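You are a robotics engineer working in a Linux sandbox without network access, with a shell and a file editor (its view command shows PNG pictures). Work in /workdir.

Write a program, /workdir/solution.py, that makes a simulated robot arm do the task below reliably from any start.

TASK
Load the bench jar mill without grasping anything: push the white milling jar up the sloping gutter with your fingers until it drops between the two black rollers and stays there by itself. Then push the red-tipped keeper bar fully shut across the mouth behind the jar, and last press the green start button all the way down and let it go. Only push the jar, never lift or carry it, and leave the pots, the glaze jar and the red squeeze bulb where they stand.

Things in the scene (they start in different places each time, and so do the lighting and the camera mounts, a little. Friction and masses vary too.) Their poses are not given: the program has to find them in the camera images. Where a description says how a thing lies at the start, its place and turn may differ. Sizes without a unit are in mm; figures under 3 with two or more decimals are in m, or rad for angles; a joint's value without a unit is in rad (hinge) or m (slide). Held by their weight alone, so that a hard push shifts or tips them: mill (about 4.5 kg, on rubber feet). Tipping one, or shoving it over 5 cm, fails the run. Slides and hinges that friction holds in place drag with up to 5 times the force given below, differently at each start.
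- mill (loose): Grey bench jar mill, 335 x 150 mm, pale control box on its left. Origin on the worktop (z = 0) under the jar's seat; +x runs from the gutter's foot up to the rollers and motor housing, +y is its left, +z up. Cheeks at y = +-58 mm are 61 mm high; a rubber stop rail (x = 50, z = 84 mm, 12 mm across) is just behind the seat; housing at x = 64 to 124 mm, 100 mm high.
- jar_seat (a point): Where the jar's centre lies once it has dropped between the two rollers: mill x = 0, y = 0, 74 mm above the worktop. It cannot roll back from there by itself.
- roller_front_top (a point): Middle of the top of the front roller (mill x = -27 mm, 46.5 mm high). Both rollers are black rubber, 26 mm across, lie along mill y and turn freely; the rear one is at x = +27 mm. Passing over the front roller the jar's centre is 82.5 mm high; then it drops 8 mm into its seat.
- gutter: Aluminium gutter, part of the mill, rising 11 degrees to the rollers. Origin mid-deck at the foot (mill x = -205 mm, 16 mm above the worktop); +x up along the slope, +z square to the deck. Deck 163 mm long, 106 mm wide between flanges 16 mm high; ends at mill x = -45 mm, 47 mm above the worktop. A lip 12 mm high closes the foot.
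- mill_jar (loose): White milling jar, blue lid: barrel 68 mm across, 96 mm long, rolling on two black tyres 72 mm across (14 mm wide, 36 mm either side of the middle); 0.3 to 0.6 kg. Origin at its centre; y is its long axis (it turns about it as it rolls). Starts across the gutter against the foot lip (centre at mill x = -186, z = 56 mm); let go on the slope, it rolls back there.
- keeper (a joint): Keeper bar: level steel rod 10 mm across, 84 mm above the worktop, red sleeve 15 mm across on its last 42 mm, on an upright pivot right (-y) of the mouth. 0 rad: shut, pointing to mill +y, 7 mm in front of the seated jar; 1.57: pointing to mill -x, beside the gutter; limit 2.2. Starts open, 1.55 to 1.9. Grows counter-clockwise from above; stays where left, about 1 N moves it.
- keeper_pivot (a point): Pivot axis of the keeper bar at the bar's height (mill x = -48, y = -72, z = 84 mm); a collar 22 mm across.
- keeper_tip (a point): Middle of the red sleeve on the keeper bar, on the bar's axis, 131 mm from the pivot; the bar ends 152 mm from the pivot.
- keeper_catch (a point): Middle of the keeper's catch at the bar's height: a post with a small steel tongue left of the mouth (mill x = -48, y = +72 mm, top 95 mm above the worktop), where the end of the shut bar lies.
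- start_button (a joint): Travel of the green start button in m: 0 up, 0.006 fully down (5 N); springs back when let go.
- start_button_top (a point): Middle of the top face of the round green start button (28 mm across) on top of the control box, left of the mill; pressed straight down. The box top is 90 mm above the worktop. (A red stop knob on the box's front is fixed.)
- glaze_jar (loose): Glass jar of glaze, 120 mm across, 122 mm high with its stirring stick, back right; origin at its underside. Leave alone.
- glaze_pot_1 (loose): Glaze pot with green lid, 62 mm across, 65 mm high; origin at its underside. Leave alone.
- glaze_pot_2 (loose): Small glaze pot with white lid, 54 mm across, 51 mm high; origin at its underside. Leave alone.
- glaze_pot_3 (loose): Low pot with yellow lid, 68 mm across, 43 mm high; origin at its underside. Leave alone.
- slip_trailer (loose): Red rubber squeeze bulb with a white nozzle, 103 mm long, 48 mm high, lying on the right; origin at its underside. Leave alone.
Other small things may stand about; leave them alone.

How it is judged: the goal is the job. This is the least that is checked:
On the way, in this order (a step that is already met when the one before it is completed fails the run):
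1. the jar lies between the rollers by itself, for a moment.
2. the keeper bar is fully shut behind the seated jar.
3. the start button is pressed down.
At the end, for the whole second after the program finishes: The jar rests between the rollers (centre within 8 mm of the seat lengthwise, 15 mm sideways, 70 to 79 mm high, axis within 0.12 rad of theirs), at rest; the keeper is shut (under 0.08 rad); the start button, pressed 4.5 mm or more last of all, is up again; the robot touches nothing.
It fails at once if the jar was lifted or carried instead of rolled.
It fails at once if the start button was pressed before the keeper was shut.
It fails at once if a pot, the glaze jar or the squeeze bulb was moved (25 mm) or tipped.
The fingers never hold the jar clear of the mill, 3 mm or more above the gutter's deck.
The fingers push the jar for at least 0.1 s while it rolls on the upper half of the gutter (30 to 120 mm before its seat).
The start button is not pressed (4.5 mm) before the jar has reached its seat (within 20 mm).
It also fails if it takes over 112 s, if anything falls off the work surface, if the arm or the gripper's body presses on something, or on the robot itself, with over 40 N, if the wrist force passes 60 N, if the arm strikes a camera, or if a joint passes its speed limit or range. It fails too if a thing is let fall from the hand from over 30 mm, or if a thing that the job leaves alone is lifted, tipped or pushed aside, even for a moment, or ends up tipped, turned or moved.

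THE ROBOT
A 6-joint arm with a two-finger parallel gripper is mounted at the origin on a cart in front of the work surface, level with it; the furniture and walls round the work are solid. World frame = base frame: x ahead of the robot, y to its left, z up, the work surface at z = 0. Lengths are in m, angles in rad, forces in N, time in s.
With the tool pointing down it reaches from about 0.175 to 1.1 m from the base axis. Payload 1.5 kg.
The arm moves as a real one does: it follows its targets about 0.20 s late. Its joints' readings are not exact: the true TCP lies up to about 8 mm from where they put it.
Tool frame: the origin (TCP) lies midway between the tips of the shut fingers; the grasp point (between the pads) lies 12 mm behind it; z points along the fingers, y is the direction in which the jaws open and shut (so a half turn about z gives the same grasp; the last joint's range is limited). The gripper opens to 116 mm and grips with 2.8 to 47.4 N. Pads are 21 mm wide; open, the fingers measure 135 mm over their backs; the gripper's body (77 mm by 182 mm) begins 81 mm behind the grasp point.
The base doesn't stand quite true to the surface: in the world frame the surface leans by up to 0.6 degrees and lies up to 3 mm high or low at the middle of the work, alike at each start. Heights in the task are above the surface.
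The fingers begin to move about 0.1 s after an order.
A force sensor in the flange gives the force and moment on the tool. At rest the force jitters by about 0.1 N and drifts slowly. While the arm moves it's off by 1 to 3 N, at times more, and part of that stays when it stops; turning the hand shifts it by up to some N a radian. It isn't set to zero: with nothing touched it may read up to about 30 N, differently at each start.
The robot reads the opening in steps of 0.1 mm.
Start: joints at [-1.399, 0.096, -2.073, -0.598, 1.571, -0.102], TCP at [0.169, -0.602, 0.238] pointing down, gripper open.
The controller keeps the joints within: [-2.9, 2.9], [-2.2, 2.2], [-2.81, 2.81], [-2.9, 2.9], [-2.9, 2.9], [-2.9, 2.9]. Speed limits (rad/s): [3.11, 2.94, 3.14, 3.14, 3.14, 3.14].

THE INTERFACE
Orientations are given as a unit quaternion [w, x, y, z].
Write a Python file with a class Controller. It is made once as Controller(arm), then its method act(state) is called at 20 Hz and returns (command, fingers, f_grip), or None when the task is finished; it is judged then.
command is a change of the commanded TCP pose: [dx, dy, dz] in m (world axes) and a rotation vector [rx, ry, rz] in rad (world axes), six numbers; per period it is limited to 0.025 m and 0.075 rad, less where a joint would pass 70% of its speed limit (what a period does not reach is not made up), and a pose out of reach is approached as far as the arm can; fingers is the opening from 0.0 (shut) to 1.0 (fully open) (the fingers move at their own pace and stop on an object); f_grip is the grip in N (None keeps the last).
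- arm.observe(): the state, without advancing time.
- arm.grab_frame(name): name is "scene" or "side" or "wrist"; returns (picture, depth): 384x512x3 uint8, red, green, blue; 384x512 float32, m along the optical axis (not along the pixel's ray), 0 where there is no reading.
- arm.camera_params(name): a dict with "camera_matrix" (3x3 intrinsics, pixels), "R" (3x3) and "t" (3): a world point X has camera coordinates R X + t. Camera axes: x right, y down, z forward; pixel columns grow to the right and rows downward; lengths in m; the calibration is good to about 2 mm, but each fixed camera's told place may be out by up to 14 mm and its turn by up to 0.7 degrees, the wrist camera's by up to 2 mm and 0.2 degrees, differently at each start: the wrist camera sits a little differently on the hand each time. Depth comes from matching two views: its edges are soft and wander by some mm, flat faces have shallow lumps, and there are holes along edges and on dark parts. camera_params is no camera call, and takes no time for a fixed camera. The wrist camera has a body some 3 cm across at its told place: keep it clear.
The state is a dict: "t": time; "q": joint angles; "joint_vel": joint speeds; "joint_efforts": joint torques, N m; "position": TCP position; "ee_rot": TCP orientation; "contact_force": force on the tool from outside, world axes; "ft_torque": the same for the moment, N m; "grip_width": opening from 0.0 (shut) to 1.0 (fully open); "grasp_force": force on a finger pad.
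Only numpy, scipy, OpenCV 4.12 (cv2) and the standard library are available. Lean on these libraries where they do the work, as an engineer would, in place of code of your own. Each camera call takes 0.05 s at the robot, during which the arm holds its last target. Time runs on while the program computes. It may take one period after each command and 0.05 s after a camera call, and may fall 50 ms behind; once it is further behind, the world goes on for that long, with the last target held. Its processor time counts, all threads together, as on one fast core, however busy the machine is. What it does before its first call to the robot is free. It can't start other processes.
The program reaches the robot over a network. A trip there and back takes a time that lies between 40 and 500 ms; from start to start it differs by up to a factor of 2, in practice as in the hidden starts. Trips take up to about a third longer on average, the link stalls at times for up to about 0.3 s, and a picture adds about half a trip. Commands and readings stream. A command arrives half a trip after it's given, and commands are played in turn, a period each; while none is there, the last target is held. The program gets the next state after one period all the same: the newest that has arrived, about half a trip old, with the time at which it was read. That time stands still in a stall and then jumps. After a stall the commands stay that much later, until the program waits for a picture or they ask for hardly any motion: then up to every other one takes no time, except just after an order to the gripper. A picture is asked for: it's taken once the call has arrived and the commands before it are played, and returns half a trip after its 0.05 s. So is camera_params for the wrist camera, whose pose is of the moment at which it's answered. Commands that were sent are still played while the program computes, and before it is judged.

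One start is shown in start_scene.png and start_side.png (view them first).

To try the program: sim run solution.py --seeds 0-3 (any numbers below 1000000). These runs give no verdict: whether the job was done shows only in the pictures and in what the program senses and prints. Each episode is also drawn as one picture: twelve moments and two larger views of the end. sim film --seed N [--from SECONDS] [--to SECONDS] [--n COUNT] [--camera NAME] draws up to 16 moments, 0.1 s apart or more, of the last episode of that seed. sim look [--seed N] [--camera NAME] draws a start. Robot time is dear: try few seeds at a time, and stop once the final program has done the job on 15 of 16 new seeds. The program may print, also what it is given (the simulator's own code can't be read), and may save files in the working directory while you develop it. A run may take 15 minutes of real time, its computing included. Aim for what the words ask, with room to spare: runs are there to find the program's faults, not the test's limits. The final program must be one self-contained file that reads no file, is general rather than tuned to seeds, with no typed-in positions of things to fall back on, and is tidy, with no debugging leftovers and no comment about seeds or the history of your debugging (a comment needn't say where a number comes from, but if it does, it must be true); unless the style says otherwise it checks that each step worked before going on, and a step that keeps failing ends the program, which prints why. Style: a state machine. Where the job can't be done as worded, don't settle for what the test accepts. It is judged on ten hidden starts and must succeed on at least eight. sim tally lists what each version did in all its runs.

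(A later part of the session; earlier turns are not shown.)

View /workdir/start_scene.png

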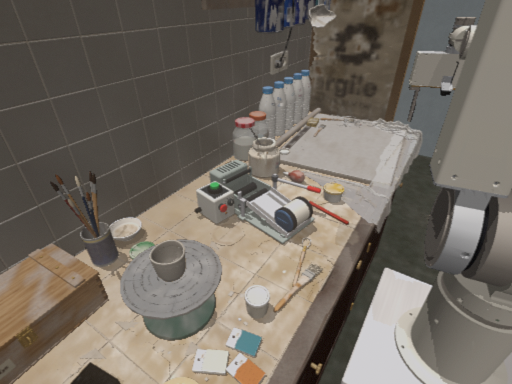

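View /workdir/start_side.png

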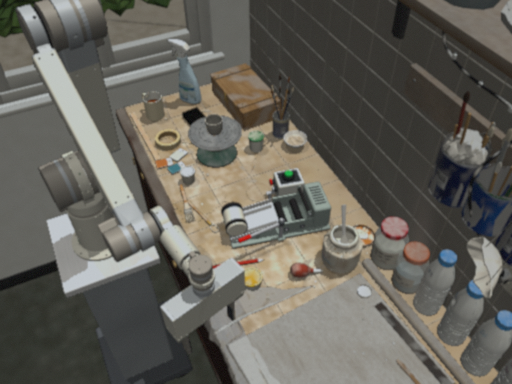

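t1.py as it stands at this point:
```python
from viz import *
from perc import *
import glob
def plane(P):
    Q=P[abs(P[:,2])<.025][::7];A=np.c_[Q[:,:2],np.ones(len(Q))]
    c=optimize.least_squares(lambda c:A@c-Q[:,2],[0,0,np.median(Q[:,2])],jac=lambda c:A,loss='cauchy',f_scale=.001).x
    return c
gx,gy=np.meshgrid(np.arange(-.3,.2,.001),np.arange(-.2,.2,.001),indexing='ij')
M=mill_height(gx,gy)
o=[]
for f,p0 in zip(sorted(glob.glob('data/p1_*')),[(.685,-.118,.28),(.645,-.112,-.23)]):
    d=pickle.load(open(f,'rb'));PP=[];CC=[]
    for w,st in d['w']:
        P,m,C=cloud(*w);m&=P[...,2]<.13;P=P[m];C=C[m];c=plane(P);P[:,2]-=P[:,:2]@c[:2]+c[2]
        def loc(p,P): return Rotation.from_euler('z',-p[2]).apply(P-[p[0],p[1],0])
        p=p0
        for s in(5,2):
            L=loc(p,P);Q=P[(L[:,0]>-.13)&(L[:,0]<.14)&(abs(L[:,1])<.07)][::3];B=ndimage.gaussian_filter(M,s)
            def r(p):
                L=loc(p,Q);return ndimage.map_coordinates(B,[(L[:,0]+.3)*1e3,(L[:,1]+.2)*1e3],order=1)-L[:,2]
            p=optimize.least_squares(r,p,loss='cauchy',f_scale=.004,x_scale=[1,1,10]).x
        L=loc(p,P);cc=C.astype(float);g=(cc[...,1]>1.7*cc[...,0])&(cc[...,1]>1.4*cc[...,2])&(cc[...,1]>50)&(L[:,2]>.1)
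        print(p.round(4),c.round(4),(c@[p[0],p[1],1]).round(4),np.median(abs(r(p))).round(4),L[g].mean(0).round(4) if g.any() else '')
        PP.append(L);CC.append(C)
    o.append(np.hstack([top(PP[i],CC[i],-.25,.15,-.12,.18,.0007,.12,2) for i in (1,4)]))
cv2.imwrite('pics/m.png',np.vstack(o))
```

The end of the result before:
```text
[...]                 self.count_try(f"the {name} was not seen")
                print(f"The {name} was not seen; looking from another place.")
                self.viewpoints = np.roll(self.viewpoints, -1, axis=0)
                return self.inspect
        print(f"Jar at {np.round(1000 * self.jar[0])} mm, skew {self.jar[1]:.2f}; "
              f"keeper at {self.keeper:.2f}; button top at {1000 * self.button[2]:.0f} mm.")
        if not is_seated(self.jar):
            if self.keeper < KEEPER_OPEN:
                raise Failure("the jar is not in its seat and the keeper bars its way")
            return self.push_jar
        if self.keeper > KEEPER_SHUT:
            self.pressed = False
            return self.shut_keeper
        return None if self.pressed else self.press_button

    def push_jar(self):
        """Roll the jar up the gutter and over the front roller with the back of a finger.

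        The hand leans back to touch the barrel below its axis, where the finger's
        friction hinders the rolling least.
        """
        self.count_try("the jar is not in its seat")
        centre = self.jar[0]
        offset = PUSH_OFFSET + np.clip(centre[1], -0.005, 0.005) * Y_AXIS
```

```bash
cd /workdir; for r in 200-203 204-207; do sim run solution.py --seeds $r > data/out_$r.txt; grep -v -e drawn -e printed: data/out_$r.txt | sed 's/(forces.*limit)//'; grep -q Stopped data/out_$r.txt && break; done
```

```text
seed 200: ran (65.96 s, 0.94 s of it while the program computed)
  peaks : {'wrist_N': 16.81, 'joint_speed': 0.43}
    Jar at [-187.    0.   57.] mm, skew -0.01; keeper at 1.67; button top at 112 mm.
    Jar at [ 1. -0. 75.] mm, skew 0.00; keeper at 1.67; button top at 112 mm.
    Jar at [ 1. -0. 75.] mm, skew -0.01; keeper at -0.01; button top at 112 mm.
    The button was felt to go down 6.2 mm to a hard stop.
    Jar at [ 0. -0. 75.] mm, skew -0.00; keeper at -0.01; button top at 112 mm.
    Done: the jar is seated, the keeper is shut and start was pressed.
seed 201: ran (67.59 s, 0.95 s of it while the program computed)
  peaks : {'wrist_N': 15.81, 'joint_speed': 0.43}
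    Jar at [-186.    0.   56.] mm, skew 0.02; keeper at 1.74; button top at 111 mm.
    Jar at [ 0. -0. 74.] mm, skew 0.01; keeper at 1.73; button top at 112 mm.
    Jar at [ 0.  0. 75.] mm, skew 0.01; keeper at -0.01; button top at 112 mm.
    The button was felt to go down 6.2 mm to a hard stop.
    Jar at [-0.  0. 75.] mm, skew 0.00; keeper at -0.01; button top at 111 mm.
    Done: the jar is seated, the keeper is shut and start was pressed.
seed 202: ran (62.0 s, 0.92 s of it while the program computed)
  peaks : {'wrist_N': 16.59, 'joint_speed': 0.42}
    Jar at [-186.   -1.   57.] mm, skew 0.01; keeper at 1.84; button top at 112 mm.
    Jar at [ 0. -1. 75.] mm, skew 0.01; keeper at 1.84; button top at 112 mm.
    Jar at [ 0. -1. 75.] mm, skew 0.01; keeper at -0.01; button top at 112 mm.
    The button was felt to go down 6.1 mm to a hard stop.
    Jar at [ 0. -1. 75.] mm, skew 0.00; keeper at -0.01; button top at 112 mm.
    Done: the jar is seated, the keeper is shut and start was pressed.
seed 203: ran (60.72 s, 0.94 s of it while the program computed)
  peaks : {'wrist_N': 13.3, 'joint_speed': 0.43}
    Jar at [-186.    2.   57.] mm, skew -0.01; keeper at 1.70; button top at 112 mm.
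    Jar at [ 0.  2. 75.] mm, skew 0.01; keeper at 1.70; button top at 112 mm.
    Jar at [ 0.  2. 75.] mm, skew 0.01; keeper at -0.00; button top at 112 mm.
    The button was felt to go down 6.2 mm to a hard stop.
    Jar at [ 0.  2. 75.] mm, skew -0.01; keeper at -0.01; button top at 112 mm.
    Done: the jar is seated, the keeper is shut and start was pressed.
4 run
seed 204: ran (65.71 s, 0.94 s of it while the program computed)
  peaks : {'wrist_N': 16.62, 'joint_speed': 0.44}
    Jar at [-186.   -2.   56.] mm, skew -0.01; keeper at 1.64; button top at 112 mm.
    Jar at [ 1. -2. 75.] mm, skew 0.00; keeper at 1.64; button top at 112 mm.
    Jar at [ 0. -2. 75.] mm, skew 0.00; keeper at -0.01; button top at 112 mm.
    The button was felt to go down 6.2 mm to a hard stop.
    Jar at [ 1. -2. 75.] mm, skew -0.00; keeper at -0.01; button top at 112 mm.
    Done: the jar is seated, the keeper is shut and start was pressed.
seed 205: ran (66.4 s, 1.01 s of it while the program computed)
  peaks : {'wrist_N': 14.48, 'joint_speed': 0.43}
    Jar at [-185.   -1.   56.] mm, skew -0.01; keeper at 1.57; button top at 111 mm.
    Jar at [ 1. -3. 74.] mm, skew -0.01; keeper at 1.58; button top at 111 mm.
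    Jar at [ 1. -2. 74.] mm, skew 0.00; keeper at -0.01; button top at 111 mm.
    The button was felt to go down 6.2 mm to a hard stop.
    Jar at [ 0. -3. 74.] mm, skew 0.00; keeper at -0.01; button top at 111 mm.
    Done: the jar is seated, the keeper is shut and start was pressed.
seed 206: ran (66.2 s, 0.96 s of it while the program computed)
  peaks : {'wrist_N': 15.21, 'joint_speed': 0.45}
    Jar at [-186.   -3.   56.] mm, skew -0.02; keeper at 1.85; button top at 112 mm.
    Jar at [ 0. -3. 75.] mm, skew -0.01; keeper at 1.85; button top at 112 mm.
    Jar at [ 0. -3. 75.] mm, skew 0.00; keeper at -0.01; button top at 112 mm.
    The button was felt to go down 6.2 mm to a hard stop.
    Jar at [ 0. -3. 75.] mm, skew 0.00; keeper at -0.01; button top at 112 mm.
    Done: the jar is seated, the keeper is shut and start was pressed.
seed 207: ran (70.98 s, 0.95 s of it while the program computed)
  peaks : {'wrist_N': 13.84, 'joint_speed': 0.39}
    Jar at [-184.   -0.   56.] mm, skew 0.00; keeper at 1.64; button top at 111 mm.
    Jar at [ 1. -0. 74.] mm, skew 0.01; keeper at 1.65; button top at 111 mm.
    Jar at [ 1. -1. 74.] mm, skew 0.02; keeper at -0.01; button top at 111 mm.
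    The button was felt to go down 6.2 mm to a hard stop.
    Jar at [ 1. -1. 74.] mm, skew 0.01; keeper at -0.01; button top at 111 mm.
    Done: the jar is seated, the keeper is shut and start was pressed.
4 run
```

```bash
cd /workdir; for r in 208-211 212-215; do sim run solution.py --seeds $r > data/out_$r.txt; grep -v -e drawn -e printed: data/out_$r.txt | sed 's/(forces.*limit)//'; grep -q Stopped data/out_$r.txt && break; done; sim tally; python3 -c "
import cv2,glob,numpy as np
fs=sorted(glob.glob('pics/film_*_2[01][0-9].png'),key=lambda f:f[-7:])
a=[]
for f in fs:
    i=cv2.imread(f); a.append(cv2.resize(np.hstack([i[65:215,50:230],i[515:665,950:1130]]),None,fx=1.35,fy=1.35,interpolation=cv2.INTER_CUBIC))
a+=[a[0]*0]*(-len(a)%4)
cv2.imwrite('pics/m.png',np.vstack([np.hstack(a[i:i+4]) for i in range(0,len(a),4)]))"
```

View /workdir/pics/m.png

```text
seed 208: ran (69.8 s, 0.87 s of it while the program computed)
  peaks : {'wrist_N': 16.97, 'joint_speed': 0.42}
    Jar at [-186.    1.   56.] mm, skew -0.01; keeper at 1.88; button top at 112 mm.
    Jar at [ 0.  1. 75.] mm, skew -0.00; keeper at 1.87; button top at 112 mm.
    Jar at [ 1.  1. 74.] mm, skew -0.01; keeper at -0.01; button top at 112 mm.
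    The button was felt to go down 6.2 mm to a hard stop.
    Jar at [ 1.  1. 74.] mm, skew -0.01; keeper at -0.01; button top at 112 mm.
    Done: the jar is seated, the keeper is shut and start was pressed.
seed 209: ran (68.41 s, 0.92 s of it while the program computed)
  peaks : {'wrist_N': 15.02, 'joint_speed': 0.45}
    Jar at [-185.    1.   56.] mm, skew 0.01; keeper at 1.79; button top at 111 mm.
    Jar at [ 0.  1. 74.] mm, skew 0.00; keeper at 1.80; button top at 111 mm.
    Jar at [ 0.  1. 74.] mm, skew -0.00; keeper at -0.01; button top at 111 mm.
    The button was felt to go down 6.2 mm to a hard stop.
    Jar at [ 0.  1. 74.] mm, skew 0.00; keeper at -0.01; button top at 111 mm.
    Done: the jar is seated, the keeper is shut and start was pressed.
seed 210: ran (67.83 s, 0.92 s of it while the program computed)
  peaks : {'wrist_N': 17.06, 'joint_speed': 0.41}
    Jar at [-185.   -0.   56.] mm, skew 0.02; keeper at 1.71; button top at 111 mm.
    Jar at [ 1. -0. 74.] mm, skew 0.01; keeper at 1.71; button top at 111 mm.
    Jar at [ 1. -0. 74.] mm, skew 0.01; keeper at -0.01; button top at 111 mm.
    The button was felt to go down 6.2 mm to a hard stop.
    Jar at [ 1. -1. 74.] mm, skew -0.01; keeper at -0.01; button top at 111 mm.
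    Done: the jar is seated, the keeper is shut and start was pressed.
seed 211: ran (61.18 s, 0.88 s of it while the program computed)
  peaks : {'wrist_N': 14.58, 'joint_speed': 0.4}
    Jar at [-186.    3.   57.] mm, skew -0.01; keeper at 1.74; button top at 112 mm.
    Jar at [ 0.  2. 75.] mm, skew -0.01; keeper at 1.74; button top at 112 mm.
    Jar at [ 1.  3. 75.] mm, skew -0.01; keeper at -0.01; button top at 112 mm.
    The button was felt to go down 6.2 mm to a hard stop.
    Jar at [ 1.  3. 75.] mm, skew -0.01; keeper at -0.01; button top at 112 mm.
    Done: the jar is seated, the keeper is shut and start was pressed.
4 run
seed 212: ran (67.54 s, 0.9 s of it while the program computed)
  peaks : {'wrist_N': 16.53, 'joint_speed': 0.39}
    Jar at [-186.   -3.   56.] mm, skew -0.00; keeper at 1.77; button top at 112 mm.
    Jar at [ 0. -3. 75.] mm, skew 0.01; keeper at 1.77; button top at 112 mm.
    Jar at [ 0. -3. 75.] mm, skew 0.01; keeper at -0.01; button top at 112 mm.
    The button was felt to go down 5.8 mm to a hard stop.
    Jar at [ 0. -2. 75.] mm, skew 0.02; keeper at -0.01; button top at 112 mm.
    Done: the jar is seated, the keeper is shut and start was pressed.
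seed 213: ran (69.79 s, 0.92 s of it while the program computed)
  peaks : {'wrist_N': 16.32, 'joint_speed': 0.45}
    Jar at [-186.    1.   56.] mm, skew 0.00; keeper at 1.58; button top at 111 mm.
    Jar at [ 0.  1. 74.] mm, skew -0.01; keeper at 1.57; button top at 112 mm.
    Jar at [ 0.  1. 74.] mm, skew -0.01; keeper at -0.01; button top at 112 mm.
    The button was felt to go down 6.3 mm to a hard stop.
    Jar at [ 0.  1. 74.] mm, skew -0.00; keeper at -0.01; button top at 111 mm.
    Done: the jar is seated, the keeper is shut and start was pressed.
seed 214: ran (62.78 s, 0.88 s of it while the program computed)
  peaks : {'wrist_N': 14.41, 'joint_speed': 0.34}
    Jar at [-185.    2.   56.] mm, skew 0.01; keeper at 1.55; button top at 112 mm.
    Jar at [ 1.  1. 74.] mm, skew -0.01; keeper at 1.54; button top at 111 mm.
    Jar at [ 1.  2. 74.] mm, skew -0.02; keeper at -0.01; button top at 111 mm.
    The button was felt to go down 6.2 mm to a hard stop.
    Jar at [ 1.  1. 74.] mm, skew -0.02; keeper at -0.01; button top at 111 mm.
    Done: the jar is seated, the keeper is shut and start was pressed.
seed 215: ran (65.77 s, 0.95 s of it while the program computed)
  peaks : {'wrist_N': 16.65, 'joint_speed': 0.35}
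    Jar at [-187.   -2.   57.] mm, skew 0.00; keeper at 1.75; button top at 112 mm.
    Jar at [-0. -3. 75.] mm, skew 0.01; keeper at 1.75; button top at 112 mm.
    Jar at [-0. -3. 75.] mm, skew 0.01; keeper at -0.01; button top at 112 mm.
    The button was felt to go down 6.2 mm to a hard stop.
    Jar at [-0. -3. 75.] mm, skew 0.00; keeper at -0.01; button top at 112 mm.
    Done: the jar is seated, the keeper is shut and start was pressed.
4 run
version 1, probe0.py: 1 runs, on seeds 1; peak wrist force 0 N, highest fall 0 mm, largest shift of a thing to be left alone 0 mm
version 2, probe1.py: 2 runs, on seeds 1-2; peak wrist force 1 N, highest fall 0 mm, largest shift of a thing to be left alone 0 mm
version 3, dev.py: 1 runs, on seeds 1; peak wrist force 19 N, highest fall 1 mm, largest shift of a thing to be left alone 0 mm
version 4, dev.py: 3 runs, on seeds 9,11-12; peak wrist force 16 N, highest fall 1 mm, largest shift of a thing to be left alone 0 mm
version 5, fault.py: 1 runs, on seeds 14; peak wrist force 17 N, highest fall 1 mm, largest shift of a thing to be left alone 0 mm
version 6, solution.py: 10 runs, on seeds 100-109; peak wrist force 19 N, highest fall 1 mm, largest shift of a thing to be left alone 0 mm
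version 7, dev.py: 2 runs, on seeds 107-108; peak wrist force 1 N, highest fall 0 mm, largest shift of a thing to be left alone 0 mm
version 8, dev.py: 2 runs, on seeds 107-108; peak wrist force 17 N, highest fall 1 mm, largest shift of a thing to be left alone 0 mm
version 9, solution.py as it stands: 16 runs, on seeds 200-215; peak wrist force 17 N, highest fall 1 mm, largest shift of a thing to be left alone 0 mm
```

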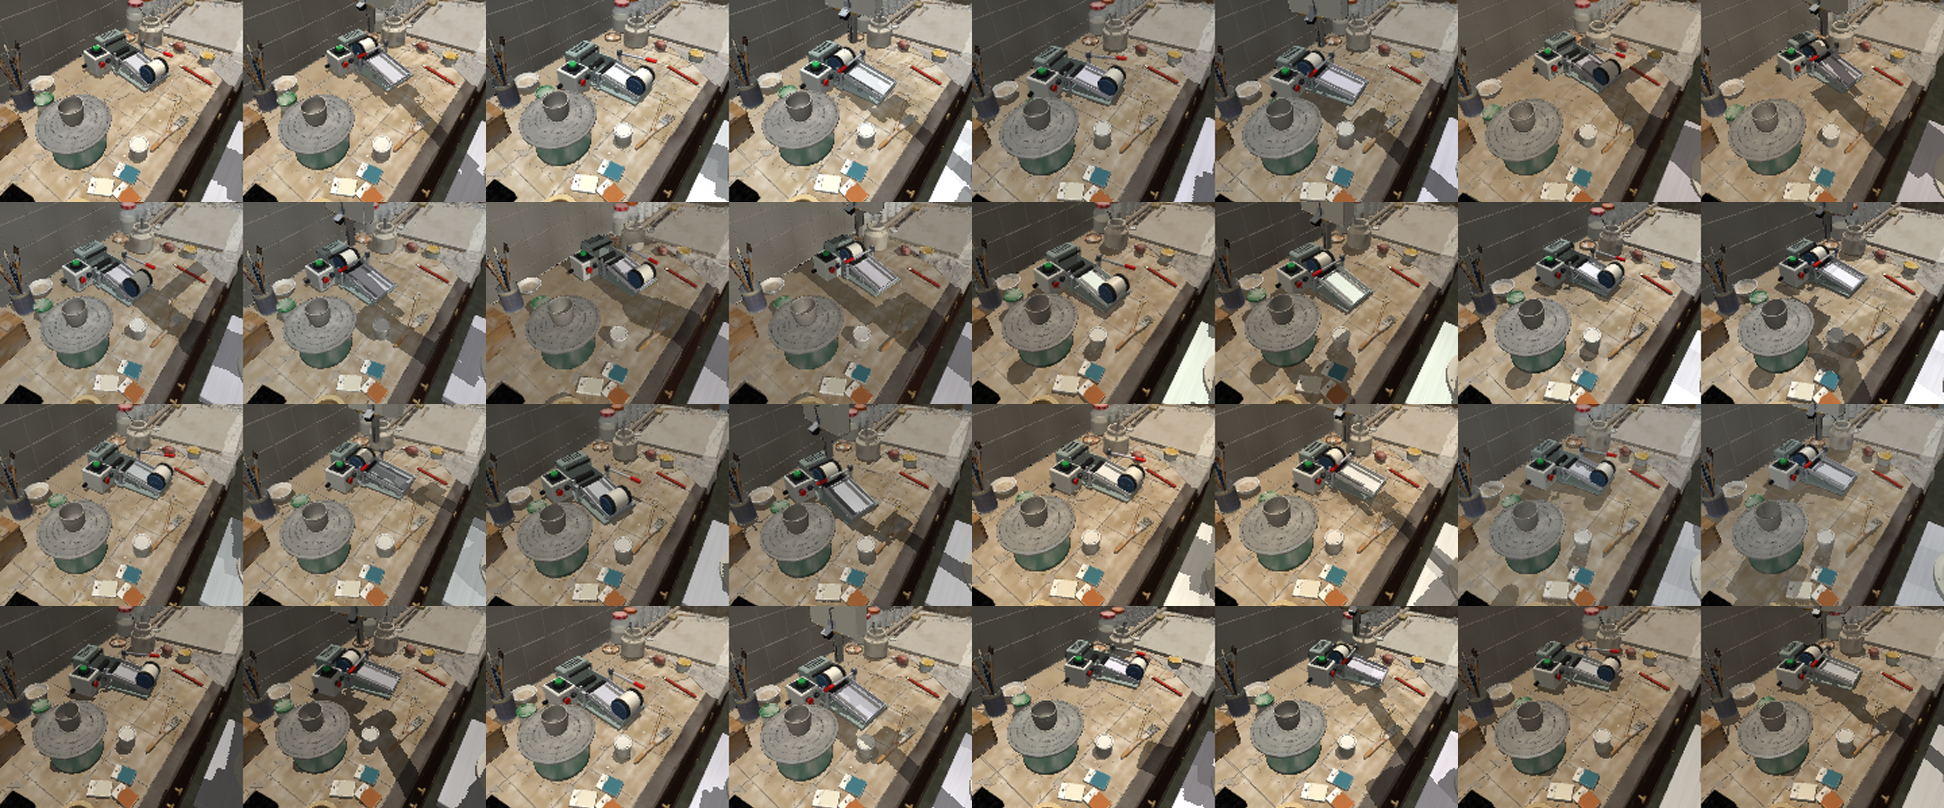

